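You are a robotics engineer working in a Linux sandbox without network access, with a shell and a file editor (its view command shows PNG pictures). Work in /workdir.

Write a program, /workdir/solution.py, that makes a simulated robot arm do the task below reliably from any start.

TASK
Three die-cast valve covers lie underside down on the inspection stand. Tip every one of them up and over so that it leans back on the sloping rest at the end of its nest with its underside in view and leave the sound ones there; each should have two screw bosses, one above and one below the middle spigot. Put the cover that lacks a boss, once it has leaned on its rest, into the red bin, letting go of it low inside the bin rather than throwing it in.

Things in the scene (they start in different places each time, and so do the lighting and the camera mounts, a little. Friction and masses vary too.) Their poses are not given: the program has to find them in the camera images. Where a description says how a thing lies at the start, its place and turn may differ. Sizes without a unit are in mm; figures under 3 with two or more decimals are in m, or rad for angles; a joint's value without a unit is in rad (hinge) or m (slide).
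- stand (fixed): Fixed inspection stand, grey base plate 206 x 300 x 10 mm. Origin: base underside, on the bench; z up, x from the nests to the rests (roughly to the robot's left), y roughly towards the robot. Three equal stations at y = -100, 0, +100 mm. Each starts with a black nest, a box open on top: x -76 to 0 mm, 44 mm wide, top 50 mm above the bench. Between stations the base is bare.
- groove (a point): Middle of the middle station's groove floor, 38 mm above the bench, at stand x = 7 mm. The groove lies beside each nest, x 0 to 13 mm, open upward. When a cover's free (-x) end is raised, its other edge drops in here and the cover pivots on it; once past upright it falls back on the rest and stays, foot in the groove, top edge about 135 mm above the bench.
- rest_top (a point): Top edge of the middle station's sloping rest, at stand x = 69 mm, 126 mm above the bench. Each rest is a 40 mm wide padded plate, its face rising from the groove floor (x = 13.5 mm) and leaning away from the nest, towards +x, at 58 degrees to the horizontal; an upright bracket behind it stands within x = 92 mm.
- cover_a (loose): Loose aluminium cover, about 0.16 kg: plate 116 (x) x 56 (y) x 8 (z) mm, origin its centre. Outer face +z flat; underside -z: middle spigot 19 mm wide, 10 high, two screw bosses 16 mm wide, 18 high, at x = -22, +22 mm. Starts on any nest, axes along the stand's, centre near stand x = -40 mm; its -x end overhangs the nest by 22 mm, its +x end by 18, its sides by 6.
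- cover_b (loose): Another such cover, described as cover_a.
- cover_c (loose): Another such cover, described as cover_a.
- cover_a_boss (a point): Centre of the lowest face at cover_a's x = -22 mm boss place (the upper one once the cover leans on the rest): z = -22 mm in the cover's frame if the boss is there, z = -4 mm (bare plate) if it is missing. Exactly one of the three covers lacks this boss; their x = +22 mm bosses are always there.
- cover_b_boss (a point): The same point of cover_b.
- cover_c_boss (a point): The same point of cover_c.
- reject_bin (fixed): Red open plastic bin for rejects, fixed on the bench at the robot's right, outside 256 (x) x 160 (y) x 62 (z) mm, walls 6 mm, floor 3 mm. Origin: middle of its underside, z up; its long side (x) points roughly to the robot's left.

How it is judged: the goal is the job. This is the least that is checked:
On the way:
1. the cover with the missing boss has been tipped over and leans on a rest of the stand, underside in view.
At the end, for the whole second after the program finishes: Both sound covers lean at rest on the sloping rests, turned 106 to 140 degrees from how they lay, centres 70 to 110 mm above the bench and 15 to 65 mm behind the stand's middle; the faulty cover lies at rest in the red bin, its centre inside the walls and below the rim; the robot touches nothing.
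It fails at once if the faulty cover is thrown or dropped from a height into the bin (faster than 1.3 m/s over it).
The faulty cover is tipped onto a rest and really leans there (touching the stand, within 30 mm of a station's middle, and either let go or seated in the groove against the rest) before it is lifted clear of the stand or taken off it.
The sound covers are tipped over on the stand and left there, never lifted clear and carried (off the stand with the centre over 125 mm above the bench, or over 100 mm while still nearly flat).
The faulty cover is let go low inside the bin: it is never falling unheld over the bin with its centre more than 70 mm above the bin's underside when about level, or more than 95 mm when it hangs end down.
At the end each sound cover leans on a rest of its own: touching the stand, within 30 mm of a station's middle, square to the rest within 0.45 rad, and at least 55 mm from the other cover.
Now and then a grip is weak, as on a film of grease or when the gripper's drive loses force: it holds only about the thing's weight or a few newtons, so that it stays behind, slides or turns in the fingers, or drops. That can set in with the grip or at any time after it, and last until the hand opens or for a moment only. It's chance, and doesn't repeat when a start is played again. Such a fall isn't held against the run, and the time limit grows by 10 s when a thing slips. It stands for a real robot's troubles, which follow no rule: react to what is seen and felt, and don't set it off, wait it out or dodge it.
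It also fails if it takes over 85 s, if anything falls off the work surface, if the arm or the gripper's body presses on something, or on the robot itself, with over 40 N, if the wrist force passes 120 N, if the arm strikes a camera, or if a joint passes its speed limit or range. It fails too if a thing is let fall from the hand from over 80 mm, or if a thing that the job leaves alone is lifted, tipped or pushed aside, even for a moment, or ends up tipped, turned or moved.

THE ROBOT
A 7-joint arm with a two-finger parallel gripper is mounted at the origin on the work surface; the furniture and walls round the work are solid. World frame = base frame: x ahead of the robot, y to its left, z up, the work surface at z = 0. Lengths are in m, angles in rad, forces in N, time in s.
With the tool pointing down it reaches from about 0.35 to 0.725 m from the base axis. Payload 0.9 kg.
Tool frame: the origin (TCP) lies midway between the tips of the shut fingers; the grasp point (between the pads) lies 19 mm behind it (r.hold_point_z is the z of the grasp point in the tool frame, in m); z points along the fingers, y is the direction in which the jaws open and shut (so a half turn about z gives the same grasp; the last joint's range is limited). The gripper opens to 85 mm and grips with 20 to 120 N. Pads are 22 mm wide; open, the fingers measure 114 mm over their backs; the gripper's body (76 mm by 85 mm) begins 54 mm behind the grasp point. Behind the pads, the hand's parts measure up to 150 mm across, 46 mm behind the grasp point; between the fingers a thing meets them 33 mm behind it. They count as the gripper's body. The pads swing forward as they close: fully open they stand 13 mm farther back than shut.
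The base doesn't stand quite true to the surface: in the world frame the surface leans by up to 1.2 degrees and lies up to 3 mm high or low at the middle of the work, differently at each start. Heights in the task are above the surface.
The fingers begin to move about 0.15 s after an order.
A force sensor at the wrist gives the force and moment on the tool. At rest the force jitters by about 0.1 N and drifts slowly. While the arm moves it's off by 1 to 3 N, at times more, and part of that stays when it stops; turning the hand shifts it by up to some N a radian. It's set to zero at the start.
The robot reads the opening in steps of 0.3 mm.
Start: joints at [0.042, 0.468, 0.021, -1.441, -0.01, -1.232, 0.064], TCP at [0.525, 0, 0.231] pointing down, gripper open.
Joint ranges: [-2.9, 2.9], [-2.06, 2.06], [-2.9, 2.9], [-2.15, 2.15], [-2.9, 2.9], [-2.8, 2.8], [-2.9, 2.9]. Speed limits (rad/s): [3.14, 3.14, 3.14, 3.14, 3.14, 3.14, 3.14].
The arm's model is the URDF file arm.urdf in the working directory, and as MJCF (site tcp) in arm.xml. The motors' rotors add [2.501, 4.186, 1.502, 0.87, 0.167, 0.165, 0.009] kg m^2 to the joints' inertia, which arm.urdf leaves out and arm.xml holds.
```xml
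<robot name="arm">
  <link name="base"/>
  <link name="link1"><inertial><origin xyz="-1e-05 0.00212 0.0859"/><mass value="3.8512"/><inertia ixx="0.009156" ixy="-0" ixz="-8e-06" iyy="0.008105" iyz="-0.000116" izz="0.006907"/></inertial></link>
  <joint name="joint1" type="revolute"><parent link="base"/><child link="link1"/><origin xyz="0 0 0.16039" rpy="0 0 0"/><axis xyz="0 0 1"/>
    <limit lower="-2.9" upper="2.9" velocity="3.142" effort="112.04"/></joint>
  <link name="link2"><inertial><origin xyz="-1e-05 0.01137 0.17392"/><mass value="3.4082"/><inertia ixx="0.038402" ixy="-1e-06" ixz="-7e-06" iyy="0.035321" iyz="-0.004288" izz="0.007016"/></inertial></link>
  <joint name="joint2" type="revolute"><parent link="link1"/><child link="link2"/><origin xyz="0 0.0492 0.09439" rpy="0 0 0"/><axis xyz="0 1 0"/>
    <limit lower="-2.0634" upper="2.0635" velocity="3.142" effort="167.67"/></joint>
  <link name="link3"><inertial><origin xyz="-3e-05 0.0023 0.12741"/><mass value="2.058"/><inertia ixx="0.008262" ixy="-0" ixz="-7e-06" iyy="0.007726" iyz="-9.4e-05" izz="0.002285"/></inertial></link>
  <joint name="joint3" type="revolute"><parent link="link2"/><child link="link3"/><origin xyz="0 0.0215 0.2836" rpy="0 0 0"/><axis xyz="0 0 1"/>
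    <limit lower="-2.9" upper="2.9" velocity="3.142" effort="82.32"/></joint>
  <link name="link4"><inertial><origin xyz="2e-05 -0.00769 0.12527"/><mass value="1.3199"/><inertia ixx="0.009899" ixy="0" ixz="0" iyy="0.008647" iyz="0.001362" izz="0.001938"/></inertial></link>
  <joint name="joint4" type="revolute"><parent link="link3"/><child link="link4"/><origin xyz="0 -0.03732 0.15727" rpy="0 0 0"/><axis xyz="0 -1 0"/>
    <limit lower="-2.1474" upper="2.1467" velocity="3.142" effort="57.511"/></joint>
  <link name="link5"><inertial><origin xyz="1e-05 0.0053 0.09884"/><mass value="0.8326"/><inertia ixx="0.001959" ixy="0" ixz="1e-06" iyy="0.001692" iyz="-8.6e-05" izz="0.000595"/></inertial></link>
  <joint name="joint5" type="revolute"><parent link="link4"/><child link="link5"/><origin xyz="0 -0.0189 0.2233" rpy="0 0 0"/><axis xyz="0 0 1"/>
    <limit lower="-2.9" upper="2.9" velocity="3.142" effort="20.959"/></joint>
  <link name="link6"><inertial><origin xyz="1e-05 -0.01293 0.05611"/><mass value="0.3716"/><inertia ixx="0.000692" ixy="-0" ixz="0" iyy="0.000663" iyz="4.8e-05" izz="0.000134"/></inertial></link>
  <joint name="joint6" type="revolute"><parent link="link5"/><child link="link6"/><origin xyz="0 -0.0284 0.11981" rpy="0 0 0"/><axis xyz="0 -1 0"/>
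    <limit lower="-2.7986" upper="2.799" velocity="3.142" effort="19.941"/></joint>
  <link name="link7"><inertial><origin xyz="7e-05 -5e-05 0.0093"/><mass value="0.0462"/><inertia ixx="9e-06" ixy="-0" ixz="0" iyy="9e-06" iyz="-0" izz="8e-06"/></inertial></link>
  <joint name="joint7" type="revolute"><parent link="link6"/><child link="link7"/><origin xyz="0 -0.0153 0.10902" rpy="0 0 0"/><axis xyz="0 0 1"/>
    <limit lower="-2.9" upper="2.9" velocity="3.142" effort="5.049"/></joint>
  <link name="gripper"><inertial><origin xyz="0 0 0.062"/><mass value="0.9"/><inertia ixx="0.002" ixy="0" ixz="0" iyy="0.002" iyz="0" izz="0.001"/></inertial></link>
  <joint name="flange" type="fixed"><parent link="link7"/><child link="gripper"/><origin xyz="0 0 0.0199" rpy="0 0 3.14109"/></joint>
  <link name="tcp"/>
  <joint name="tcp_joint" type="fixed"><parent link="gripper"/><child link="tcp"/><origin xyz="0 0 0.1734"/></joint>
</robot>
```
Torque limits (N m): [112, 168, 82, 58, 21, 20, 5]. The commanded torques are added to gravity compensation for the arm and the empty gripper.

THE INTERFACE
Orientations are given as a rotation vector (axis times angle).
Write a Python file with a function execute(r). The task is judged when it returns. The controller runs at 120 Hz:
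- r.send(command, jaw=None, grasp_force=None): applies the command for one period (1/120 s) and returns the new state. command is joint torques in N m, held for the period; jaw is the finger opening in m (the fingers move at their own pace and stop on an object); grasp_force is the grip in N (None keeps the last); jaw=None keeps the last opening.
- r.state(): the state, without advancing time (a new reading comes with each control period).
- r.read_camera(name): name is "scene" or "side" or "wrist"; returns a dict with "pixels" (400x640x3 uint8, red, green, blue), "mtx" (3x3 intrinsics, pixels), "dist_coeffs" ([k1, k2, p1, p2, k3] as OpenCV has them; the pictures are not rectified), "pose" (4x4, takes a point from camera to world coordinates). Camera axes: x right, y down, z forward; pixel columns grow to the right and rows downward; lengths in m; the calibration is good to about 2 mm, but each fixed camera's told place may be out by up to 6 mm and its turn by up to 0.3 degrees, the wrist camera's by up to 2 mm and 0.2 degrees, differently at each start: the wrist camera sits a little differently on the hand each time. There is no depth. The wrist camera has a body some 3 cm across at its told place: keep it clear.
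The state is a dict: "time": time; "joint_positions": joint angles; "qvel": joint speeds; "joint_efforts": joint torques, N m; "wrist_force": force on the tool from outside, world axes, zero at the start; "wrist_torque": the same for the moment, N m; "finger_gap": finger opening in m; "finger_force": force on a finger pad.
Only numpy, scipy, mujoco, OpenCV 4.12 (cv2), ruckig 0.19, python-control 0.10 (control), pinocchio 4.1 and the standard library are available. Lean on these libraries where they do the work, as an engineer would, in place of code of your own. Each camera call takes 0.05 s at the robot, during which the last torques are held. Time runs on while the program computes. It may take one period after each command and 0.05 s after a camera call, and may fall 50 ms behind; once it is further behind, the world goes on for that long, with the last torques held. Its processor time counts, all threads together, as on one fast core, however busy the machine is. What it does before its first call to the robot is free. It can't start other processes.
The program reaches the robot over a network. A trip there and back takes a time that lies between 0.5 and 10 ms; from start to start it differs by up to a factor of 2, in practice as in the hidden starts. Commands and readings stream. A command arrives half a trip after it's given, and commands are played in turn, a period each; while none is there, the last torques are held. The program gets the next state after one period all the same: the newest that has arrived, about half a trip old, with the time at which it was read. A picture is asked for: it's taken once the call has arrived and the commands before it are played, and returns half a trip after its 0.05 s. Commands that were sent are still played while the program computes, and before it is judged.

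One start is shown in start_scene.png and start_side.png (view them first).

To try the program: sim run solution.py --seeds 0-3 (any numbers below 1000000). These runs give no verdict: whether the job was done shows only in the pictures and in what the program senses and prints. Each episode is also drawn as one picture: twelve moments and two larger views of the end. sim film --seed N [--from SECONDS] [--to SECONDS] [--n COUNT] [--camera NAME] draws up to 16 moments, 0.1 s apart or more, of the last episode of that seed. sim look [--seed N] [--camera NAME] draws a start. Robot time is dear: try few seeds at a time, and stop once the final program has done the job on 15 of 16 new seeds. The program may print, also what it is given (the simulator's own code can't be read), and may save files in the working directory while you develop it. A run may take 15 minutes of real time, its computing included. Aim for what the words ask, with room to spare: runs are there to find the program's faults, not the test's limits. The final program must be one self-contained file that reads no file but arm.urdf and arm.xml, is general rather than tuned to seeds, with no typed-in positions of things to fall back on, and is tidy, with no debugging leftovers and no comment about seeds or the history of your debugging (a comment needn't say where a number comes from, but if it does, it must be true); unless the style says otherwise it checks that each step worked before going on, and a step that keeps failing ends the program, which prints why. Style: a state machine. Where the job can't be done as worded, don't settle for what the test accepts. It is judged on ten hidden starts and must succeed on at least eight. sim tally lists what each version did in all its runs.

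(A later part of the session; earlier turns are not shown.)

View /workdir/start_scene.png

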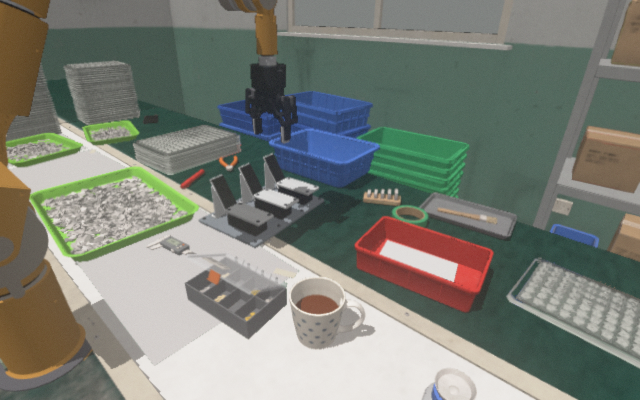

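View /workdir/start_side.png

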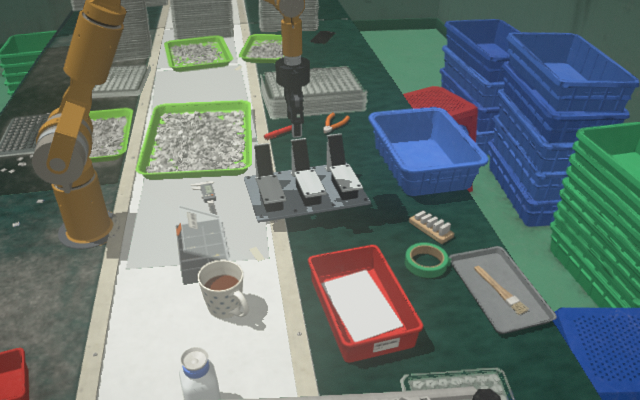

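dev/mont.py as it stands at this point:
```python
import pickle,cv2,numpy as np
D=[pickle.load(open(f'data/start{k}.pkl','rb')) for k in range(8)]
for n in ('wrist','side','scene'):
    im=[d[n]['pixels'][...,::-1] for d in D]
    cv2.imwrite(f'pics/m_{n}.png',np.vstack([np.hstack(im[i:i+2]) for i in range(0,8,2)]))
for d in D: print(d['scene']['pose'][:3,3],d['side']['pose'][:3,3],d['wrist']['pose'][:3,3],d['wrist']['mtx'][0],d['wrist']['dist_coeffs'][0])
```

```bash
cd /workdir; cat > solution.py <<'E'
"""Tip three valve covers onto their rests and put the one that lacks a boss into the red bin.

The covers are found by their four corner holes, triangulated with the wrist camera. Each is
tipped by hooking both fingers under its free end and following that end's arc. The bosses are
recognised by their dark bores. The reject is gripped across its plate and laid in the bin; if
it slips, it is searched for and picked up again from wherever it came to lie.

Lengths are in m. A cover's pose is that of its visible face: origin in the middle of the face,
x along the cover, z out of the face.
"""
import itertools
import os
from collections import Counter, namedtuple

import cv2
import mujoco
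import numpy as np
from scipy.interpolate import CubicSpline
from scipy.optimize import least_squares
from scipy.spatial.distance import cdist
from scipy.spatial.transform import Rotation

DT = 1 / 120
UP = np.array([0.0, 0.0, 1.0])

# Cover
LENGTH, WIDTH, THICKNESS = 0.116, 0.056, 0.008
HOLE_PITCH = (0.098, 0.039)  # measured in camera pictures
HOLES = np.array([(a * HOLE_PITCH[0] / 2, b * HOLE_PITCH[1] / 2, 0) for a in (-1, 1) for b in (-1, 1)])
LOWER_BOSS, UPPER_BOSS = (-0.022, 0, 0.018), (0.022, 0, 0.018)
CORNERS = np.array(list(itertools.product((-LENGTH / 2, LENGTH / 2), (-WIDTH / 2, WIDTH / 2), (0, -THICKNESS))))

# Stand, in its own frame
STATIONS = (0.1, 0.0, -0.1)
NEST_TOP, GROOVE_FLOOR, REST_FOOT, REST_SLOPE = 0.050, 0.038, 0.0135, 58
FLAT_FACE = np.array([-0.040, 0, NEST_TOP + THICKNESS])

# Bin
BIN_LENGTH, BIN_WIDTH, BIN_HEIGHT, BIN_WALL, BIN_FLOOR = 0.256, 0.160, 0.062, 0.006, 0.003

# Hand
PAD_HALF_WIDTH = 0.011
OPEN, TIP_GAP = 0.085, 0.030  # at TIP_GAP the bosses pass between the fingers
GRIP_FORCE = 40
TRAVEL_HEIGHT = 0.17  # of the fingertips: clear of the leaning covers
MAX_TRIES = 4


class Failure(Exception):
    """The job cannot go on."""


# ---------------------------------------------------------------------------------- geometry

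def pose(R=np.eye(3), p=(0, 0, 0)):
    T = np.eye(4)
    T[:3, :3], T[:3, 3] = R, p
    return T


def shift(x=0.0, y=0.0, z=0.0):
    return pose(p=(x, y, z))


def turn(axis, degrees):
    return pose(Rotation.from_euler(axis, degrees, degrees=True).as_matrix())


def nudge(x):
    """The pose of a translation x[:3] and a rotation vector x[3:]."""
    return pose(cv2.Rodrigues(np.array(x[3:6]))[0], x[:3])


def apply(T, points):
    return np.asarray(points) @ T[:3, :3].T + T[:3, 3]


def unit(v):
    return v / np.linalg.norm(v, axis=-1, keepdims=True)


def frame(origin, x, z):
    """The pose with the given z axis whose x axis is nearest to x."""
    z = unit(z)
    y = unit(np.cross(z, x))
    return pose(np.column_stack([np.cross(y, z), y, z]), origin)


def raised(T, height):
    """T moved straight up to at least the given height."""
    return shift(z=max(0.0, height - T[2, 3])) @ T


def hand(tilt, p=(0, 0, 0)):
    """The hand at p, pointing down and `tilt` degrees towards +x, its camera on the +x side."""
    return shift(*p) @ turn("y", -tilt) @ turn("x", 180)


def leaning_face(y):
    """Stand-frame pose of the underside of a cover that leans on the rest at y."""
    return shift(REST_FOOT, y, GROOVE_FLOOR) @ turn("y", -REST_SLOPE) @ shift(LENGTH / 2, 0, THICKNESS)


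# --------------------------------------------------------------------------------------- arm

class Arm:
    """Computed-torque control along smooth paths, guarded by the wrist force."""

    KP, KD = 400, 32
    STIFFNESS = np.array([0, 0, 0, 0, 20, 20, 8])
    KI = np.array([8000, 10000, 4000, 3000, 500, 500, 60])
    DRY_FRICTION = np.array([3.4, 6.1, 2.7, 2.0, 0.74, 0.73, 0.17])
    VISCOUS_FRICTION = np.array([3, 6, 2, 1.1, 0.4, 0.2, 0.17])
    JOINT_SPEED = 2.0
    MIN_ELBOW_BEND = 0.35

    def __init__(self, r):
        beside = os.path.join(os.path.dirname(os.path.abspath(globals().get("__file__", "."))), "arm.xml")
        self.model = mujoco.MjModel.from_xml_path(beside if os.path.exists(beside) else "arm.xml")
        self.model.opt.gravity[:] = 0
        self.model.opt.disableflags |= mujoco.mjtDisableBit.mjDSBL_CONSTRAINT
        self.data = mujoco.MjData(self.model)
        self.r = r
        self.state = r.state()
        self.q, self.v = np.array(self.state["joint_positions"]), np.zeros(7)
        self.home = self.q.copy()
        self.integral, self.force = np.zeros(7), np.zeros(3)
        self.jaw = OPEN

    @property
    def tcp(self):
        return self.fk(self.q)

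    @property
    def gap(self):
        return self.state["finger_gap"]

    def fk(self, q):
        self.data.qpos[:] = q
        mujoco.mj_kinematics(self.model, self.data)
        return pose(self.data.site_xmat[0].reshape(3, 3), self.data.site_xpos[0])

    def ik(self, T, q):
        """Joint angles for T, found from q with joint 3 kept still; None if T is out of reach."""
        J = np.zeros((6, 7))
        for _ in range(40):
            now = self.fk(q)
            turn_left = Rotation.from_matrix(T[:3, :3] @ now[:3, :3].T).as_rotvec()
            error = np.r_[T[:3, 3] - now[:3, 3], turn_left]
            if np.abs(error).max() < 2e-5:
                return q
            mujoco.mj_comPos(self.model, self.data)
            mujoco.mj_jacSite(self.model, self.data, J[:3], J[3:], 0)
            J[:, 2] = 0
            step = J.T @ np.linalg.solve(J @ J.T + 1e-5 * np.eye(6), error)
            q = q + step * min(1, 0.4 / np.abs(step).max())
        return None

    def solve(self, T):
        """Joint angles for T that keep clear of the joint limits and the stretched elbow, or None."""
        q = self.ik(T, self.home)
        if q is None:
            return None
        q[6] = (q[6] + np.pi) % (2 * np.pi) - np.pi
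        inside = np.all(np.abs(q) < self.model.jnt_range[:, 1] - 0.06)
        return q if inside and q[3] < -self.MIN_ELBOW_BEND and q[5] < -0.2 else None

    def reaches(self, poses):
        return all(self.solve(T) is not None for T in poses)

    def send(self, torque):
        self.state = self.r.send(torque, jaw=self.jaw, grasp_force=GRIP_FORCE)
        self.force += 0.4 * (self.state["wrist_force"] - self.force)

    def track(self, q, v, a):
        error = self.q - self.state["joint_positions"]
        self.data.qpos[:], self.data.qvel[:] = q, v
        self.data.qacc[:] = a + self.KP * error + self.KD * (self.v - self.state["qvel"])
        mujoco.mj_inverse(self.model, self.data)
        self.integral = np.clip(self.integral + self.KI * error * DT, -1.5 * self.DRY_FRICTION, 1.5 * self.DRY_FRICTION)
        friction = self.DRY_FRICTION * np.tanh(v / 0.01) + self.VISCOUS_FRICTION * v
        self.send(self.data.qfrc_inverse + self.STIFFNESS * error + self.integral + friction)
        self.q, self.v = q, v

    def hold(self, seconds):
        for _ in range(round(seconds / DT)):
            self.track(self.q, np.zeros(7), np.zeros(7))

    def rest(self):
        """Settle, then let joint friction hold the arm, so that the program may stop to compute."""
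        self.hold(0.08)
        self.integral[:] = 0
        self.send(np.zeros(7))

    def set_jaw(self, opening):
        """Order an opening and wait until the fingers have stopped."""
        self.jaw = opening
        self.hold(0.25)
        for _ in range(20):
            before = self.gap
            self.hold(0.07)
            if abs(self.gap - before) < 0.0005:
                return

    def plan(self, poses, speed):
        """Joint angles, one row per period, that lead through the poses at about the mean speed."""
        joints = [self.q] + [self.solve(T) for T in poses]
        if any(q is None for q in joints):
            raise Failure("a pose is out of the arm's reach")
        points = np.array([self.fk(q)[:3, 3] for q in joints])
        legs = np.linalg.norm(np.c_[np.diff(points, axis=0), 0.08 * np.diff(joints, axis=0)], axis=1)
        knots = np.r_[0, np.cumsum(legs + 1e-6)]
        guide = CubicSpline(knots / knots[-1], np.c_[points, joints], bc_type="natural")
        u = np.linspace(0, 1, 25)
        path = [self.ik(pose(self.fk(g[3:])[:3, :3], g[:3]), g[3:]) for g in guide(u)]
        if any(q is None for q in path):
            raise Failure("a path leaves the arm's reach")
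        spline = CubicSpline(u, path)
        peak_to_mean = 1.875
        seconds = max(knots[-1] / speed, 0.35 + 1.2 * knots[-1] ** 0.5,
                      peak_to_mean * np.abs(spline(u, 1)).max() / self.JOINT_SPEED)
        t = np.linspace(0, 1, round(seconds / DT))
        return spline(10 * t**3 - 15 * t**4 + 6 * t**5)

    def try_move(self, poses, speed=0.35, max_force=14, abort=None):
        """Move through the poses. Stops and returns False on contact or when abort() is true."""
        self.send(np.zeros(7))
        Q = self.plan(poses, speed)
        self.hold(3 * DT)
        V = np.gradient(Q, DT, axis=0)
        limit = max_force + max(0.0, np.linalg.norm(self.force) - 3)
        for q, v, a in zip(Q, V, np.gradient(V, DT, axis=0)):
            self.track(q, v, a)
            if np.linalg.norm(self.force) > limit or (abort and abort()):
                self.brake()
                return False
        return True

    def brake(self):
        for v in np.linspace(self.v, 0, 1 + int(np.abs(self.v).max() / (12 * DT)) + 1)[1:]:
            self.track(self.q + v * DT, v, (v - self.v) / DT)
        self.q = np.array(self.state["joint_positions"])
        self.hold(0.1)

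    def move(self, poses, speed=0.35):
        if not self.try_move(poses, speed):
            raise Failure("the hand ran into something")


# ------------------------------------------------------------------------------------ vision

class View:
    """A calibrated picture and the dark round spots in it."""

    LOG_SCALE = (255 * np.log1p(np.arange(256) / 12) / np.log1p(255 / 12)).astype(np.uint8)

    def __init__(self, picture, mount=np.eye(4), find_spots=True):
        self.pixels = picture["pixels"]
        self.K, self.distortion = np.array(picture["mtx"]), np.array(picture["dist_coeffs"], float)
        self.told_pose = np.array(picture["pose"])
        self.pose = self.told_pose @ mount
        if find_spots:
            params = cv2.SimpleBlobDetector_Params()
            params.minThreshold, params.maxThreshold, params.thresholdStep = 30, 245, 10
            params.minArea, params.maxArea, params.minDistBetweenBlobs = 14, 1600, 3
            params.minConvexity, params.minInertiaRatio = 0.85, 0.12
            grey = self.LOG_SCALE[cv2.cvtColor(self.pixels, cv2.COLOR_RGB2GRAY)]
            spots = cv2.SimpleBlobDetector_create(params).detect(grey)
            self.spots = self.normalise([s.pt for s in spots] or [(0, 0)])
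            self.sizes = np.array([s.size for s in spots] or [0]) / self.K[0, 0]

    def normalise(self, pixels):
        pixels = np.array(pixels, float).reshape(-1, 1, 2)
        return cv2.undistortPoints(pixels, self.K, self.distortion).reshape(-1, 2)

    def rays(self, xy):
        """World directions, of unit depth, through normalised image points."""
        return np.c_[xy, np.ones(len(xy))] @ self.pose[:3, :3].T

    def on_plane(self, pixels, height):
        rays, eye = self.rays(self.normalise(pixels)), self.pose[:3, 3]
        return eye + rays * ((height - eye[2]) / rays[:, 2:])

    def local(self, points):
        return (points - self.pose[:3, 3]) @ self.pose[:3, :3]

    def colours(self, points):
        """The colours at those of the world points that are in the picture."""
        uv = cv2.projectPoints(self.local(points), np.zeros(3), np.zeros(3), self.K, self.distortion)[0]
        uv = np.round(uv.reshape(-1, 2)).astype(int)
        uv = uv[np.all((uv >= 0) & (uv < self.pixels.shape[1::-1]), axis=1)]
        return self.pixels[uv[:, 1], uv[:, 0]].astype(float)

    def match(self, points, tolerance):
        """Pairs (point, spot): the world points that have a hole-sized spot within the tolerance."""
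        local = self.local(points)
        depth = local[:, 2:]
        miss = cdist(local[:, :2] / depth, self.spots) * np.abs(depth)
        miss[~is_hole_size(self.sizes * depth)] = np.inf
        return [(i, j) for i, j in enumerate(miss.argmin(axis=1)) if miss[i, j] < tolerance]


def is_hole_size(diameter):
    return (diameter > 0.0055) & (diameter < 0.0135)


def sightings(face, views, tolerance):
    """Triples (view, hole, spot) for the holes of a face that are seen in the views."""
    holes = apply(face, HOLES)
    return [(v, i, j) for v in views if (v.pose[:3, 3] - face[:3, 3]) @ face[:3, 2] > 0
            for i, j in v.match(holes, tolerance)]


def misses(face, seen, mount=None):
    """How far, in pixels, the holes of a face lie from the spots matched to them."""
    cameras = np.array([v.pose if mount is None else v.told_pose @ mount for v, _, _ in seen])
    holes = apply(face, HOLES[[i for _, i, _ in seen]])
    local = np.einsum("nji,nj->ni", cameras[:, :3, :3], holes - cameras[:, :3, 3])
    return ((local[:, :2] / local[:, 2:] - [v.spots[j] for v, _, j in seen]) * seen[0][0].K[0, 0]).ravel()


def refine(face, views, tolerance=0.005):
    """Fit a face to the spots near its holes. Returns it and the sightings that agree with it."""
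    seen = sightings(face, views, tolerance)
    if len({i for _, i, _ in seen}) < 3:
        return face, []
    prior = np.repeat([30, 3], 3)
    fit = least_squares(lambda x: np.r_[misses(face @ nudge(x), seen), prior * x], np.zeros(6),
                        loss="soft_l1", f_scale=0.5, x_scale=1 / prior, max_nfev=12)
    face = face @ nudge(fit.x)
    return face, sightings(face, views, 0.002)


def triangulate(views):
    """Places of the hole-sized spots that two views agree on."""
    points = [np.zeros((0, 3))]
    for a, b in itertools.combinations(views, 2):
        base = b.pose[:3, 3] - a.pose[:3, 3]
        ra, rb = a.rays(a.spots)[:, None], b.rays(b.spots)[None]
        normal = np.cross(ra, rb)
        square = (normal**2).sum(axis=2) + 1e-12
        depth_a = (np.cross(base, rb) * normal).sum(axis=2) / square
        depth_b = (np.cross(base, ra) * normal).sum(axis=2) / square
        pa, pb = a.pose[:3, 3] + depth_a[..., None] * ra, b.pose[:3, 3] + depth_b[..., None] * rb
        good = ((square > 0.01) & (np.linalg.norm(pa - pb, axis=2) < 0.003)
                & is_hole_size(a.sizes[:, None] * depth_a) & is_hole_size(b.sizes[None] * depth_b))
        points.append((pa + pb)[good] / 2)
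    return np.vstack(points)


def looks_like_metal(face, seen):
    """Whether the plate beside the holes is grey, and lighter than they are."""
    plate = np.array([(x, y, 0) for x in (-0.047, -0.036, 0.036, 0.047) for y in (-0.008, 0.008)]
                     + [(x, y, 0) for x in (-0.034, -0.015, 0.015, 0.034) for y in (-0.021, 0.021)])
    view = Counter(v for v, _, _ in seen).most_common(1)[0][0]
    holes = view.colours(apply(face, HOLES[[i for v, i, _ in seen if v is view]]))
    rgb = view.colours(apply(face, plate))
    if not len(holes) or not len(rgb):
        return False
    return np.mean((rgb.min(axis=1) > 0.7 * rgb.max(axis=1)) & (rgb.mean(axis=1) > holes.mean(axis=1).min() + 12)) > 0.7


def find_faces(views, region):
    """Cover faces, best first, whose holes lie where region(points) is true."""
    points = triangulate(views)
    points = points[region(points)]
    points = points[~np.triu(cdist(points, points) < 0.0015, 1).any(axis=0)]
    apart = cdist(points, points)
    long_side, diagonal = np.abs(apart - HOLE_PITCH[0]) < 0.004, np.abs(apart - np.hypot(*HOLE_PITCH)) < 0.004
    eye = np.mean([v.pose[:3, 3] for v in views], axis=0)
    guesses = {}
    for i, j in zip(*np.nonzero(np.abs(apart - HOLE_PITCH[1]) < 0.003)):
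        for k in np.nonzero(long_side[i] & diagonal[j])[0]:
            centre, along = (points[j] + points[k]) / 2, points[k] - points[i]
            normal = np.cross(along, points[j] - points[i])
            guesses[tuple(np.round(centre / 0.004))] = frame(centre, along, normal * np.sign(normal @ (eye - centre)))
    ranked = sorted(((sightings(g, views, 0.004), g) for g in guesses.values()), key=lambda e: -len(e[0]))
    found, used = [], set()
    for seen, guess in ranked[:60]:
        if any((v, j) in used for v, _, j in seen):
            continue
        face, seen = refine(guess, views)
        if len(seen) >= 6 and looks_like_metal(face, seen):
            used |= {(v, j) for v, _, j in seen}
            found.append((face, len({i for _, i, _ in seen})))
    return found


def calibrate(faces, views):
    """Adjust the faces and the wrist camera's mount to all views together."""
    seen = [sightings(face, views, 0.005) for face in faces]
    prior = np.r_[np.repeat([200, 130], 3), np.tile(np.repeat([30, 3], 3), len(faces))]

    def unpack(x):
        return nudge(x[:6]), [face @ nudge(d) for face, d in zip(faces, x[6:].reshape(-1, 6))]

    def residual(x):
        mount, moved = unpack(x)
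        return np.concatenate([misses(face, s, mount) for face, s in zip(moved, seen)] + [prior * x])

    return unpack(least_squares(residual, np.zeros(len(prior)), loss="soft_l1", f_scale=0.5,
                                x_scale=1 / prior, max_nfev=12).x)


def red_rectangle(view, height):
    """The red outline most like the bin's, laid on a level plane: (size error, centre, direction)."""
    hsv = cv2.cvtColor(view.pixels, cv2.COLOR_RGB2HSV)
    red = ((hsv[..., 0] < 7) | (hsv[..., 0] > 172)) & (hsv[..., 1] > 120) & (hsv[..., 2] > 25)
    red = cv2.morphologyEx(red.astype(np.uint8), cv2.MORPH_CLOSE, np.ones((3, 3)))
    best = (np.inf, None, None)
    for contour in cv2.findContours(red, cv2.RETR_EXTERNAL, cv2.CHAIN_APPROX_SIMPLE)[0]:
        hull = cv2.convexHull(contour)
        if cv2.contourArea(hull) < 1500:
            continue
        outline = view.on_plane(hull, height)[:, :2].astype(np.float32)
        corners = cv2.boxPoints(cv2.minAreaRect(outline)).astype(float)
        short, long = sorted([corners[1] - corners[0], corners[2] - corners[1]], key=np.linalg.norm)
        error = max(abs(np.linalg.norm(long) - BIN_LENGTH), abs(np.linalg.norm(short) - BIN_WIDTH))
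        if error < best[0] and np.linalg.norm(corners.mean(axis=0)) < 0.85:
            best = (error, np.r_[corners.mean(axis=0), height], np.r_[long * np.sign(long[1]), 0])
    return best


# -------------------------------------------------------------------------------- clearances

def box(T, x, y, z):
    """A box given by its limits in the frame T: (world-to-centre pose, half sizes)."""
    limits = np.array([x, y, z])
    return np.linalg.inv(T @ shift(*limits.mean(axis=1))), np.ptp(limits, axis=1) / 2


def box_points(x, y, z, step=0.007):
    """Points on the surface of a box."""
    axes = [np.linspace(lo, hi, 2 + int(abs(hi - lo) / step)) for lo, hi in (x, y, z)]
    grid = np.stack(np.meshgrid(*axes, indexing="ij"), axis=-1)
    surface = np.ones(grid.shape[:3], bool)
    surface[1:-1, 1:-1, 1:-1] = False
    return grid[surface]


def pad_setback(gap):
    """How far the fingertips stand behind the TCP at an opening."""
    return np.interp(gap, [0.025, 0.040, 0.056, 0.070, 0.085], [0, 0.0015, 0.004, 0.0075, 0.013])


def hand_points(gap):
    """Points on the hand and its camera, in the tool frame."""
    y, z = gap / 2, -pad_setback(gap)
    finger = np.vstack([box_points((-PAD_HALF_WIDTH, PAD_HALF_WIDTH), (y, y + 0.0145), (z - 0.038, z)),
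                        box_points((-0.014, 0.014), (y + 0.007, y + 0.0325), (z - 0.06, z - 0.042)),
                        box_points((-0.02, 0.02), (0.04, 0.075), (-0.12, -0.07), 0.01)])
    return np.vstack([finger, finger * (1, -1, 1),
                      box_points((-0.038, 0.038), (-0.0425, 0.0425), (-0.17, -0.073), 0.01),
                      box_points((0.05, 0.095), (0.002, 0.047), (-0.165, -0.12), 0.015)])


def clearance(points, boxes):
    """The least signed distance from the points to the boxes."""
    least = np.inf
    for to_box, half in boxes:
        least = min(least, (np.abs(apply(to_box, points)) - half).max(axis=1).min())
    return least


def stand_boxes(stand):
    boxes = [box(stand, (-0.103, 0.103), (-0.15, 0.15), (0, 0.01))]
    for y in STATIONS:
        boxes += [box(stand, (-0.076, 0), (y - 0.022, y + 0.022), (0, NEST_TOP)),
                  box(stand, (0, 0.092), (y - 0.02, y + 0.02), (0, GROOVE_FLOOR)),
                  box(stand @ leaning_face(y), (-LENGTH / 2, 0.046), (-0.02, 0.02), (-0.04, -THICKNESS))]
    return boxes


def bin_boxes(bin_pose):
    x, y, z = BIN_LENGTH / 2, BIN_WIDTH / 2, (0, BIN_HEIGHT)
    return ([box(bin_pose, (s * x, s * (x - BIN_WALL)), (-y, y), z) for s in (-1, 1)]
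            + [box(bin_pose, (-x, x), (s * y, s * (y - BIN_WALL)), z) for s in (-1, 1)])


def cover_boxes(face):
    return [box(face, (-LENGTH / 2, LENGTH / 2), (-WIDTH / 2, WIDTH / 2), (-THICKNESS, 0)),
            box(face, (-0.03, 0.03), (-0.0095, 0.0095), (0, 0.018))]


# ------------------------------------------------------------------------ tipping and gripping

def tipping_path(free_end, y, tilt, swing):
    """Stand-frame hand poses that tip the cover whose free end is at x = free_end.

    The first pose lies before the free end and the second beneath it. From there the fingers'
    sloping upper sides carry the cover's edge round the nest's edge; once the cover is steeper
    than the fingers, their tips push it on round its foot in the groove. `swing` turns the hand
    about the normal of those upper sides, which shortens the arm's reach.
    """
    slope = np.radians(90 - tilt)
    overlap = 0.0095 / np.cos(slope)
    corners = []
    for angle in np.radians([0, 10, 20, 30, 40, 55, 70, 85, 100, 114]):
        along = np.array([-np.cos(angle), np.sin(angle)])
        if angle < np.radians(45):
            edge = np.array([0, NEST_TOP]) - free_end * along
        else:
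            edge = np.array([np.interp(np.degrees(angle), [45, 90], [0.011, 0.0055]), GROOVE_FLOOR]) + LENGTH * along
        steeper = max(angle, slope)
        corners.append(edge - overlap * np.array([-np.cos(steeper), np.sin(steeper)]))
    corners[0] = corners[0] - (0, 0.004)
    corners.insert(0, corners[0] + (-0.02, 0.006))
    return [hand(tilt, (x, y, z)) @ turn("x", swing) @ shift(x=-PAD_HALF_WIDTH) for x, z in corners]


Grasp = namedtuple("Grasp", "pose width opening")


def grasp_options(face):
    """Grasps of the cover, best first: across its width near the middle, then across its thickness."""
    plate = face @ shift(z=-THICKNESS / 2)
    options = []
    for x, tilt, depth, opening in itertools.product(
            (0, 0.015, -0.015, 0.03, -0.03, 0.044, -0.044), (0, 20, -20, 40, -40, 60, -60),
            (0.0146, 0.01, 0.006, 0.004, 0.0028), (0.074, 0.066)):
        if tilt and depth < 0.005:
            continue
        T = plate @ hand(tilt, (x, 0, 0)) @ shift(z=depth + pad_setback(WIDTH))
        cost = abs(x) / 0.03 + abs(tilt) / 40 + (0.0146 - depth) / 0.012 + (0.074 - opening) / 0.02
        options.append((cost, Grasp(T, WIDTH, opening)))
    edges = [((s * 0.038, 0, 0), (-s, 0, 0)) for s in (-1, 1)]
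    edges += [((x, s * 0.013, 0), (0, -s, 0)) for s in (-1, 1) for x in (0, 0.042, -0.042)]
    for (tip, approach), tilt in itertools.product(edges, (0, 30, -30)):
        T = plate @ frame(tip, np.cross(UP, approach), np.array(approach, float)) @ turn("y", tilt)
        options.append((4 + abs(tip[0]) / 0.03 + abs(tilt) / 40, Grasp(T, THICKNESS, 0.032)))
    return [g for _, g in sorted(options, key=lambda o: o[0]) if g.pose[2, 2] < -0.3]


# --------------------------------------------------------------------------------------- job

class Job:
    """The state machine: each state is a method that returns the next state, or None when done."""

    def __init__(self, r):
        self.r, self.arm = r, Arm(r)
        self.tries = Counter()
        self.mount = np.eye(4)  # correction to the wrist camera's told pose
        self.camera = None  # the wrist camera in the tool frame
        self.stand = self.bin = None
        self.views = []  # taken since a cover was last moved
        self.faces = []  # by station
        self.leaning = [False] * 3
        self.boss_votes = [[], [], []]
        self.station = None  # of the cover being tipped
        self.reject = None  # station of the faulty cover
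        self.grasp = None
        self.last_seen = None  # where the faulty cover left the hand

    def run(self):
        state = self.first_look
        while state:
            self.say(state.__name__)
            state = state()

    def say(self, text):
        print(f"{self.arm.state['time']:5.1f} s  {text}")

    def count_try(self, what):
        self.tries[what] += 1
        if self.tries[what] > MAX_TRIES:
            raise Failure(f"could not {what} in {MAX_TRIES} tries")

    # ---- looking

    def look(self):
        self.arm.rest()
        self.views.append(View(self.r.read_camera("wrist"), self.mount))
        return self.views[-1]

    def view_pose(self, base, tilt, distance, side=0.0):
        """The hand pose that shows the origin of `base` above the fingers in the wrist picture."""
        target = apply(self.camera, distance * unit(np.array([0, -0.13, 1])))
        return base @ hand(tilt, (0, side, 0)) @ shift(*-target)

    def look_from(self, T):
        """Take a picture from T, going there above the covers; None if T is out of reach."""
        T = raised(T, TRAVEL_HEIGHT - 0.02)
        if not self.arm.reaches([T]):
            return None
        if self.arm.tcp[2, 3] < TRAVEL_HEIGHT - 0.06:
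            self.arm.move([raised(self.arm.tcp, TRAVEL_HEIGHT)])
        self.arm.move([T], speed=0.5)
        return self.look()

    def flat_faces(self):
        """The covers that lie level at the height of the nests, their x axes to the robot's left."""
        found = find_faces(self.views, lambda p: np.abs(p[:, 2] - FLAT_FACE[2]) < 0.02)
        return [f if f[1, 0] > 0 else f @ turn("z", 180) for f, holes in found if holes == 4 and f[2, 2] > 0.97]

    def in_stand(self, T):
        return np.linalg.inv(self.stand) @ T

    def leans(self, face, station):
        """Whether a face is that of a cover seated on the station's rest."""
        error = np.linalg.inv(self.stand @ leaning_face(STATIONS[station])) @ face
        x, y, z = np.abs(error[:3, 3])
        return x < 0.012 and y < 0.02 and z < 0.01 and error[2, 2] > 0.98 and abs(error[0, 0]) > 0.96

    def see_leaning(self, station, views):
        """Whether the views show the station's cover on its rest; if so, its pose is updated."""
        face, seen = refine(self.faces[station], views, 0.008)
        if len({i for _, i, _ in seen}) < 4:
            y = STATIONS[station]
            found = find_faces(views, lambda p: np.abs(apply(np.linalg.inv(self.stand), p)[:, 1] - y) < 0.05)
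            face = next((f for f, _ in found if self.leans(f, station)), None)
        if face is None or not self.leans(face, station):
            return False
        self.faces[station] = face if face[2, 0] > 0 else face @ turn("z", 180)
        return True

    def vote_on_bosses(self, view):
        """Note for each leaning cover whose lower boss is seen whether its upper boss is seen too."""
        for station in np.nonzero(self.leaning)[0]:
            face, seen = refine(self.faces[station], [view])
            bosses = {i for i, _ in view.match(apply(face, [LOWER_BOSS, UPPER_BOSS]), 0.003)}
            if len(seen) == 4 and 0 in bosses:
                self.boss_votes[station].append(1 in bosses)

    # ---- states: finding things

    def first_look(self):
        """Find at least one cover from near the start pose."""
        start = self.arm.tcp
        self.camera = np.linalg.inv(start) @ self.look().told_pose
        for offset in ((0.05, 0.05, 0.04), (0.05, -0.03, 0.08), (0.0, 0.12, 0.1), (0.1, 0.12, 0.1)):
            self.look_from(shift(*offset) @ start)
            self.faces = self.flat_faces()
            if self.faces:
                return self.find_bin
        raise Failure("no cover is to be seen")

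    def find_bin(self):
        """Find the bin roughly with the fixed cameras, then measure its rim from above."""
        self.arm.rest()
        fixed = [View(self.r.read_camera(name), find_spots=False) for name in ("side", "scene")]
        error, centre, _ = min((red_rectangle(v, BIN_HEIGHT * 0.7) for v in fixed), key=lambda e: e[0])
        if error > 0.12:
            raise Failure("the red bin is not to be seen")
        for distance in (0.35, 0.4, 0.44):
            view = self.look_from(self.view_pose(shift(*centre), 5, distance))
            error, seen_at, along = red_rectangle(view, BIN_HEIGHT) if view else (np.inf, None, None)
            if error < 0.015:
                self.bin = (view, seen_at)
                return self.find_stand
            if seen_at is not None:
                centre = seen_at
        raise Failure("the bin's rim could not be measured")

    def find_stand(self):
        """Measure all three covers, and from them the stand and the level of the bench."""
        for tilt, side in ((5, 0), (36, 0), (20, 0.06), (20, -0.06), (5, 0.1), (5, -0.1)):
            middle = np.mean([f[:3, 3] for f in self.faces], axis=0)
            self.look_from(self.view_pose(frame(middle, self.faces[0][:3, 0], UP), tilt, 0.32, side))
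            self.faces = self.flat_faces() or self.faces
            if len(self.faces) == 3 and tilt > 5:
                break
        if len(self.faces) != 3:
            raise Failure(f"{len(self.faces)} covers were found instead of 3")
        self.faces.sort(key=lambda f: f[0, 3])
        self.mount, self.faces = calibrate(self.faces, self.views)
        holes = np.vstack([apply(f, HOLES) for f in self.faces])
        normal = np.linalg.svd(holes - holes.mean(axis=0))[2][2]
        normal *= np.sign(normal[2])
        row = self.faces[0][:3, 3] - self.faces[2][:3, 3]
        self.stand = frame(holes.mean(axis=0), np.cross(row, normal), normal) @ shift(*-FLAT_FACE)
        if any(np.linalg.norm(self.in_stand(f)[:3, 3] - FLAT_FACE - (0, y, 0)) > 0.012
               for f, y in zip(self.faces, STATIONS)):
            raise Failure("the covers do not lie in a row on the nests")
        view, centre = self.bin
        view.pose = view.told_pose @ self.mount
        bench_height = centre[2] - (centre - self.stand[:3, 3]) @ normal
        _, centre, along = red_rectangle(view, bench_height + BIN_HEIGHT)
        self.bin = frame(centre, along, normal) @ shift(z=-BIN_HEIGHT)
        return self.next_cover

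    # ---- states: tipping and inspecting

    def next_cover(self):
        if all(self.leaning):
            return self.inspect
        self.station = self.leaning.index(False)
        return self.tip

    def tip(self):
        """Hook the fingers under the free end and raise it until the cover falls on its rest."""
        self.count_try(f"tip cover {self.station + 1}")
        x, y, _ = self.in_stand(self.faces[self.station])[:3, 3]
        points, walls = hand_points(TIP_GAP), bin_boxes(self.bin)
        for tilt, swing in itertools.product((42, 37, 32, 27), (0, 6, -6, 12, -12)):
            path = [self.stand @ T for T in tipping_path(x - LENGTH / 2, y, tilt, swing)]
            above = self.stand @ shift(-0.012, 0, 0.05) @ self.in_stand(path[0])
            if self.arm.reaches([above] + path[:2]) and all(clearance(apply(T, points), walls) > 0.006 for T in path[:2]):
                break
        else:
            raise Failure(f"there is no room to tip cover {self.station + 1}")
        self.arm.jaw = TIP_GAP
        self.arm.move([above, path[0]])
        self.views = []
        if not (self.arm.try_move(path[1:2]) and self.arm.try_move(path[2:], speed=0.11)):
            self.say("the cover jammed")
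            self.arm.move([self.stand @ shift(x=-0.025) @ self.in_stand(self.arm.tcp)], speed=0.05)
        self.faces[self.station] = self.stand @ leaning_face(y)
        return self.check_tip

    def check_tip(self):
        """See that the cover leans on its rest; if it fell back on the nest, tip it again."""
        y = STATIONS[self.station]
        for tilt, side in ((45, 0), (30, 0.05), (20, -0.05)):
            view = self.look_from(self.view_pose(self.stand @ shift(0.03, y, 0.085), tilt, 0.27, side))
            if view and self.see_leaning(self.station, self.views):
                self.leaning[self.station] = True
                self.vote_on_bosses(view)
                return self.next_cover
        for face in self.flat_faces():
            if abs(self.in_stand(face)[1, 3] - y) < 0.02:
                self.faces[self.station] = face
                return self.tip
        raise Failure(f"cover {self.station + 1} is neither on its rest nor on its nest")

    def inspect(self):
        """Look at the undersides until it is plain which cover lacks its upper boss."""
        for tilt, side in ((55, 0), (45, 0.06), (50, -0.06), (35, 0), (55, 0.1), (55, -0.1)):
            view = self.look_from(self.view_pose(self.stand @ shift(0.035, 0, 0.09), tilt, 0.28, side))
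            if view:
                self.vote_on_bosses(view)
            shares = [np.mean(votes) if len(votes) >= 2 else np.nan for votes in self.boss_votes]
            lacking = [s for s in range(3) if shares[s] < 0.3]
            if len(lacking) == 1 and sum(share > 0.6 for share in shares) == 2 and self.see_leaning(lacking[0], self.views):
                self.reject = lacking[0]
                self.say(f"cover {self.reject + 1} lacks a boss")
                return self.grip
        raise Failure(f"the bosses could not be made out (seen or not, by cover: {self.boss_votes})")

    # ---- states: taking the reject to the bin

    def choose_grasp(self):
        """The best grasp of the reject that the arm reaches without touching anything else."""
        solids = stand_boxes(self.stand) + bin_boxes(self.bin)
        for station in {0, 1, 2} - {self.reject}:
            solids += cover_boxes(self.faces[station])
        bench = [box(self.stand, (-1, 1), (-1, 1), (-0.1, 0))]
        options = grasp_options(self.faces[self.reject])
        points = {gap: hand_points(gap) for gap in {g.opening for g in options} | {WIDTH, THICKNESS}}
        tips = {gap: p[p[:, 2] > -0.02] for gap, p in points.items()}

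        def is_free(T, grasp):
            return (clearance(apply(T, tips[grasp.width]), bench + solids[:1]) > 0.0008
                    and clearance(apply(T, tips[grasp.opening]), solids) > 0.002
                    and all(clearance(apply(T @ shift(z=-back), points[grasp.opening]), bench + solids) > 0.002
                            for back in (0, 0.02, 0.04, 0.06)))

        for grasp in options:
            halves = [grasp.pose, grasp.pose @ turn("z", 180)]
            for T in sorted(halves, key=lambda T: -T[:3, 0] @ (self.stand[:3, 0] + UP)):
                before = T @ shift(z=-0.06)
                if is_free(T, grasp) and self.arm.reaches([T, before, raised(before, TRAVEL_HEIGHT)]):
                    return grasp._replace(pose=T)
        raise Failure("the faulty cover lies where the hand cannot grip it")

    def lost(self):
        return self.arm.gap < self.grasp.width - 0.004

    def grip(self):
        self.count_try("pick up the faulty cover")
        self.grasp = self.choose_grasp()
        self.last_seen = self.faces[self.reject][:3, 3]
        self.arm.jaw = self.grasp.opening
        before = self.grasp.pose @ shift(z=-0.06)
        above = raised(before, TRAVEL_HEIGHT - 0.02)
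        self.arm.move([above, before] if above[2, 3] > before[2, 3] + 0.01 else [before])
        self.views = []
        arrived = self.arm.try_move([self.grasp.pose], speed=0.07, max_force=9)
        if not arrived and np.linalg.norm(self.arm.tcp[:3, 3] - self.grasp.pose[:3, 3]) > 0.003:
            self.say("the fingers met something on the way in")
            return self.let_go
        self.arm.set_jaw(0)
        if abs(self.arm.gap - self.grasp.width) > 0.004 or self.arm.state["finger_force"] < GRIP_FORCE / 3:
            self.say("the grip is not firm")
            return self.let_go
        return self.lift

    def lift(self):
        """Lift the reject a little and see that it has come along; if not, set it back."""
        face, start = self.faces[self.reject], self.arm.tcp
        way = 0.028 * UP
        if any(self.leans(face, station) for station in range(3)):
            way = 0.027 * face[:3, 0] * np.sign(face[2, 0]) + 0.005 * face[:3, 2]
        lifted = self.arm.try_move([shift(*way) @ start], speed=0.06, max_force=20, abort=self.lost)
        if lifted:
            holes = apply(face, HOLES) + way
            in_sight = holes[apply(np.linalg.inv(self.arm.tcp), holes)[:, 0] > 0.025]
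            if self.grasp.width == THICKNESS or not len(in_sight) or self.look().match(in_sight, 0.007):
                return self.carry
        self.say("the cover slipped")
        if not self.lost():
            self.arm.try_move([start], speed=0.05, max_force=6, abort=self.lost)
        return self.let_go

    def release_pose(self):
        """The upright hand pose that holds the reject in the middle of the bin, just off the floor."""
        in_hand = np.linalg.inv(self.grasp.pose) @ self.faces[self.reject]
        corners = apply(in_hand, CORNERS)
        lowest = max(corners[:, 2].max(), -pad_setback(self.grasp.width))
        middle = corners.mean(axis=0)
        options = [self.bin @ turn("z", yaw) @ hand(0, (0, 0, BIN_FLOOR + 0.006)) @ shift(-middle[0], 0, -lowest)
                   for yaw in (0, 180)]
        joints = [self.arm.solve(T) for T in options]
        turns = [np.inf if q is None else abs(q[6] - self.arm.q[6]) for q in joints]
        return options[int(np.argmin(turns))]

    def carry(self):
        """Bring the reject over the bin, high enough for it to clear the rim should it swing down."""
        release = self.release_pose()
        over_bin = shift(z=BIN_HEIGHT + 0.035) @ release
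        here = self.arm.tcp
        way = [over_bin]
        if any(self.leans(self.faces[self.reject], station) for station in range(3)):
            way.insert(0, shift(*(-0.05 * self.stand[:3, 0] + 0.004 * UP)) @ here)
        elif here[2, 3] < over_bin[2, 3] - 0.01 and not self.arm.try_move(
                [raised(here, over_bin[2, 3])], speed=0.2, abort=self.lost):
            way = []
        arrived = bool(way) and self.arm.try_move(way, speed=0.25, abort=self.lost)
        if not arrived and not self.lost():
            self.say("the cover caught on something: going higher")
            height = over_bin[2, 3] + 0.07
            arrived = (self.arm.try_move([raised(self.arm.tcp, height)], speed=0.1, abort=self.lost)
                       and self.arm.try_move([raised(over_bin, height)], speed=0.2, abort=self.lost))
        self.last_seen = self.arm.tcp[:3, 3]
        if self.lost():
            self.say("the cover slipped out")
            return self.let_go
        if not arrived:
            raise Failure("the way to the bin is blocked")
        return self.lower

    def lower(self):
        """Lower the reject to the bin's floor, or until it touches if it has shifted in the hand."""
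        if not self.arm.try_move([self.release_pose()], speed=0.09, max_force=8, abort=self.lost):
            self.say("the cover slipped out" if self.lost() else "the cover touched down early")
        return self.let_go

    def let_go(self):
        self.arm.set_jaw(self.grasp.width + 0.011)
        self.arm.move([self.arm.tcp @ shift(z=-0.06)], speed=0.2)
        self.arm.jaw = OPEN
        return self.find_reject

    def find_reject(self):
        """Find where the reject came to lie: in the bin, or somewhere to be picked up from."""
        self.views = []
        sound = [apply(self.faces[s], HOLES) for s in {0, 1, 2} - {self.reject}]

        def region(points):
            x, y, z = apply(np.linalg.inv(self.stand), points).T
            return ((x < 0.1) & (np.abs(y) < 0.3) & (z > -0.008) & (z < 0.15)
                    & (cdist(points, np.vstack(sound)).min(axis=1) > 0.006))

        x, y, z = apply(np.linalg.inv(self.stand), self.last_seen)
        here = self.stand @ shift(x, y, 0.07 if x > -0.03 else 0.02)
        nests = self.stand @ shift(-0.05, 0, 0.03)
        between = pose(self.stand[:3, :3], (nests[:3, 3] + self.bin[:3, 3]) / 2)
        near = 40 if x > -0.03 else 8
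        stops = [(here, near, 0.045), (here, near + 12, -0.045), (here, 30, 0.02), (between, 5, 0.05),
                 (between, 15, -0.05), (nests, 5, 0.06), (nests, 40, -0.06), (self.bin, 5, 0.04), (self.bin, 20, -0.04),
                 (here @ turn("z", -70), 40, 0.04), (here @ turn("z", -70), 40, -0.04), (here, -25, 0.04), (here, -25, -0.04)]
        for count, (base, tilt, side) in enumerate(stops):
            if not self.look_from(self.view_pose(base, tilt, 0.33, side)):
                continue
            found = [f for f, holes in find_faces(self.views, region) if holes == 4 or count >= 2]
            if found:
                self.faces[self.reject] = found[0]
                x, y, z = apply(np.linalg.inv(self.bin) @ found[0], (0, 0, -THICKNESS / 2))
                inside = abs(x) < BIN_LENGTH / 2 - 2 * BIN_WALL and abs(y) < BIN_WIDTH / 2 - 2 * BIN_WALL
                return self.final_check if inside and z < BIN_HEIGHT - 0.006 else self.grip
        raise Failure("the faulty cover is not to be found")

    def final_check(self):
        """See that both sound covers still lean on their rests."""
        self.views = []
        for tilt, side in ((35, 0), (45, 0.05), (45, -0.05)):
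            self.look_from(self.view_pose(self.stand @ shift(0.035, 0, 0.09), tilt, 0.32, side))
            if all(self.see_leaning(s, self.views) for s in {0, 1, 2} - {self.reject}):
                self.say("done: the sound covers lean on their rests and the faulty one is in the bin")
                return None
        raise Failure("a sound cover no longer leans on its rest")


def execute(r):
    job = Job(r)
    try:
        job.run()
    except Failure as reason:
        job.say(f"stopped: {reason}")
    job.arm.rest()
E
cat > dev/off.py <<'E'
import sys,pickle,time;sys.path.insert(0,'/workdir')
from solution import *
np.set_printoptions(precision=4,suppress=True,linewidth=150)
for f in ('exp1','exp2'):
    V,L,S=pickle.load(open(f'data/{f}.pkl','rb'))
    W=[View(c) for c in V[:4]]
    for n in (2,4):
        t=time.time();F=find_faces(W[:n],lambda p:abs(p[:,2]-.058)<.02);print(time.time()-t,[(f[:3,3],f[2,2].round(3),h) for f,h in F])
    t=time.time();m,F=calibrate([f for f,h in F],W);print(time.time()-t,m[:3,3],[f[:3,3] for f in F])
W=[View(V[i],m) for i in (16,17,18)];t=time.time();print([(f,h) for f,h in find_faces(W,lambda p:p[:,2]>-.01)],time.time()-t)
W=[View(V[i],m) for i in (6,7,8,9)];t=time.time();F=find_faces(W,lambda p:p[:,2]>-.01);print(time.time()-t)
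for f,h in F: print(h,(np.linalg.inv(S)@f)[:3,2:].T.ravel())
print(leaning_face(0))
print(red_rectangle(View(V[18]),.062))
for k in range(8):
    d=pickle.load(open(f'data/start{k}.pkl','rb'));print([red_rectangle(View(d[n],find_spots=False),.043) for n in ('side','scene')])
print(np.array([T[[0,2],3] for T in tipping_path(-.098,0,42,0)]))
E
python3 dev/off.py
```

```text
0.04314136505126953 [(array([0.542 , 0.0266, 0.0594]), np.float64(1.0), 4), (array([0.641 , 0.0131, 0.0596]), np.float64(1.0), 4)]
0.17296981811523438 [(array([0.4452, 0.0409, 0.0582]), np.float64(1.0), 4), (array([0.5442, 0.0259, 0.0588]), np.float64(1.0), 4), (array([0.6429, 0.0124, 0.0593]), np.float64(1.0), 4)]
0.1181788444519043 [-0.0007 -0.0022  0.0001] [array([0.4448, 0.0428, 0.0586]), array([0.5439, 0.0278, 0.0587]), array([0.643 , 0.0143, 0.0588])]
0.03465723991394043 [(array([0.5442, 0.0209, 0.0573]), np.float64(0.999), 4), (array([0.6423, 0.0227, 0.0594]), np.float64(1.0), 4)]
0.18868780136108398 [(array([0.5448, 0.0205, 0.0559]), np.float64(0.999), 4), (array([0.4431, 0.0158, 0.0535]), np.float64(1.0), 4), (array([0.643 , 0.0224, 0.0585]), np.float64(1.0), 4)]
0.13474202156066895 [-0.0005 -0.0011  0.0013] [array([0.5449, 0.0212, 0.0557]), array([0.4437, 0.0165, 0.0538]), array([0.643 , 0.023 , 0.0578])]
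[(array([[ 0.0954,  0.9953, -0.017 ,  0.5545],
       [-0.9902,  0.0931, -0.1045, -0.0819],
       [-0.1024,  0.0268,  0.9944,  0.0112],
       [ 0.    ,  0.    ,  0.    ,  1.    ]]), 4)] 0.015961408615112305
0.0738368034362793
4 [-0.8351  0.0142  0.55    0.0356 -0.0996  0.0908]
4 [-0.8414  0.0138  0.5402  0.0372  0.0989  0.0872]
3 [ 0.7268 -0.2277  0.648   0.0034 -0.0526  0.1042]
3 [-0.4025 -0.9027 -0.1522  0.0354 -0.0021  0.0887]
[[ 0.5299  0.     -0.848   0.0375]
 [ 0.      1.      0.      0.    ]
 [ 0.848   0.      0.5299  0.0914]
 [ 0.      0.      0.      1.    ]]
(np.float64(0.0009435735300776793), array([ 0.5978, -0.3554,  0.062 ]), array([0.0437, 0.2518, 0.    ]))
[(np.float64(0.06345611503328463), array([ 0.6   , -0.2551,  0.043 ]), array([0.0181, 0.3189, 0.    ])), (np.float64(0.06342035633602686), array([ 0.5835, -0.2525,  0.043 ]), array([0.0238, 0.3004, 0.    ]))]
[(np.float64(0.04741570028362013), array([ 0.5275, -0.3535,  0.043 ]), array([0.0231, 0.3025, 0.    ])), (np.float64(0.047069411649043685), array([ 0.5239, -0.3413,  0.043 ]), array([0.0226, 0.2803, 0.    ]))]
[(np.float64(0.04943917824869859), array([ 0.6011, -0.3654,  0.043 ]), array([0.0524, 0.3009, 0.    ])), (np.float64(0.06370585437064907), array([ 0.5923, -0.35  ,  0.043 ]), array([0.0487, 0.2862, 0.    ]))]
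[(np.float64(0.05509786309563691), array([ 0.5412, -0.3475,  0.043 ]), array([0.0502, 0.307 , 0.    ])), (np.float64(0.052021185940070686), array([ 0.5452, -0.3416,  0.043 ]), array([0.052 , 0.2899, 0.    ]))]
[(np.float64(0.05413430893423021), array([ 0.5689, -0.2419,  0.043 ]), array([-0.0222,  0.3093,  0.    ])), (np.float64(0.05909855626012378), array([ 0.5666, -0.23  ,  0.043 ]), array([-0.0204,  0.2858,  0.    ]))]
[(np.float64(0.05714142849233128), array([ 0.6119, -0.3285,  0.043 ]), array([-0.004 ,  0.3131,  0.    ])), (np.float64(0.066931757538407), array([ 0.6037, -0.3197,  0.043 ]), array([-0.0003,  0.2793,  0.    ]))]
[(np.float64(0.05220502055785198), array([ 0.5327, -0.3121,  0.043 ]), array([-0.0107,  0.308 ,  0.    ])), (np.float64(0.05188320306646407), array([ 0.5304, -0.3055,  0.043 ]), array([-0.0096,  0.279 ,  0.    ]))]
[(np.float64(0.06484366615565368), array([ 0.5788, -0.2551,  0.043 ]), array([0.0378, 0.3186, 0.    ])), (np.float64(0.061372802651152636), array([ 0.5743, -0.251 ,  0.043 ]), array([0.0423, 0.3032, 0.    ]))]
[[-0.1167  0.0341]
 [-0.0967  0.0281]
 [-0.0952  0.0491]
 [-0.0908  0.0656]
 [-0.0835  0.0811]
 [-0.0737  0.0951]
 [-0.0568  0.114 ]
 [-0.035   0.1263]
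 [-0.0109  0.1321]
 [ 0.015   0.1309]
 [ 0.0387  0.1236]]
```

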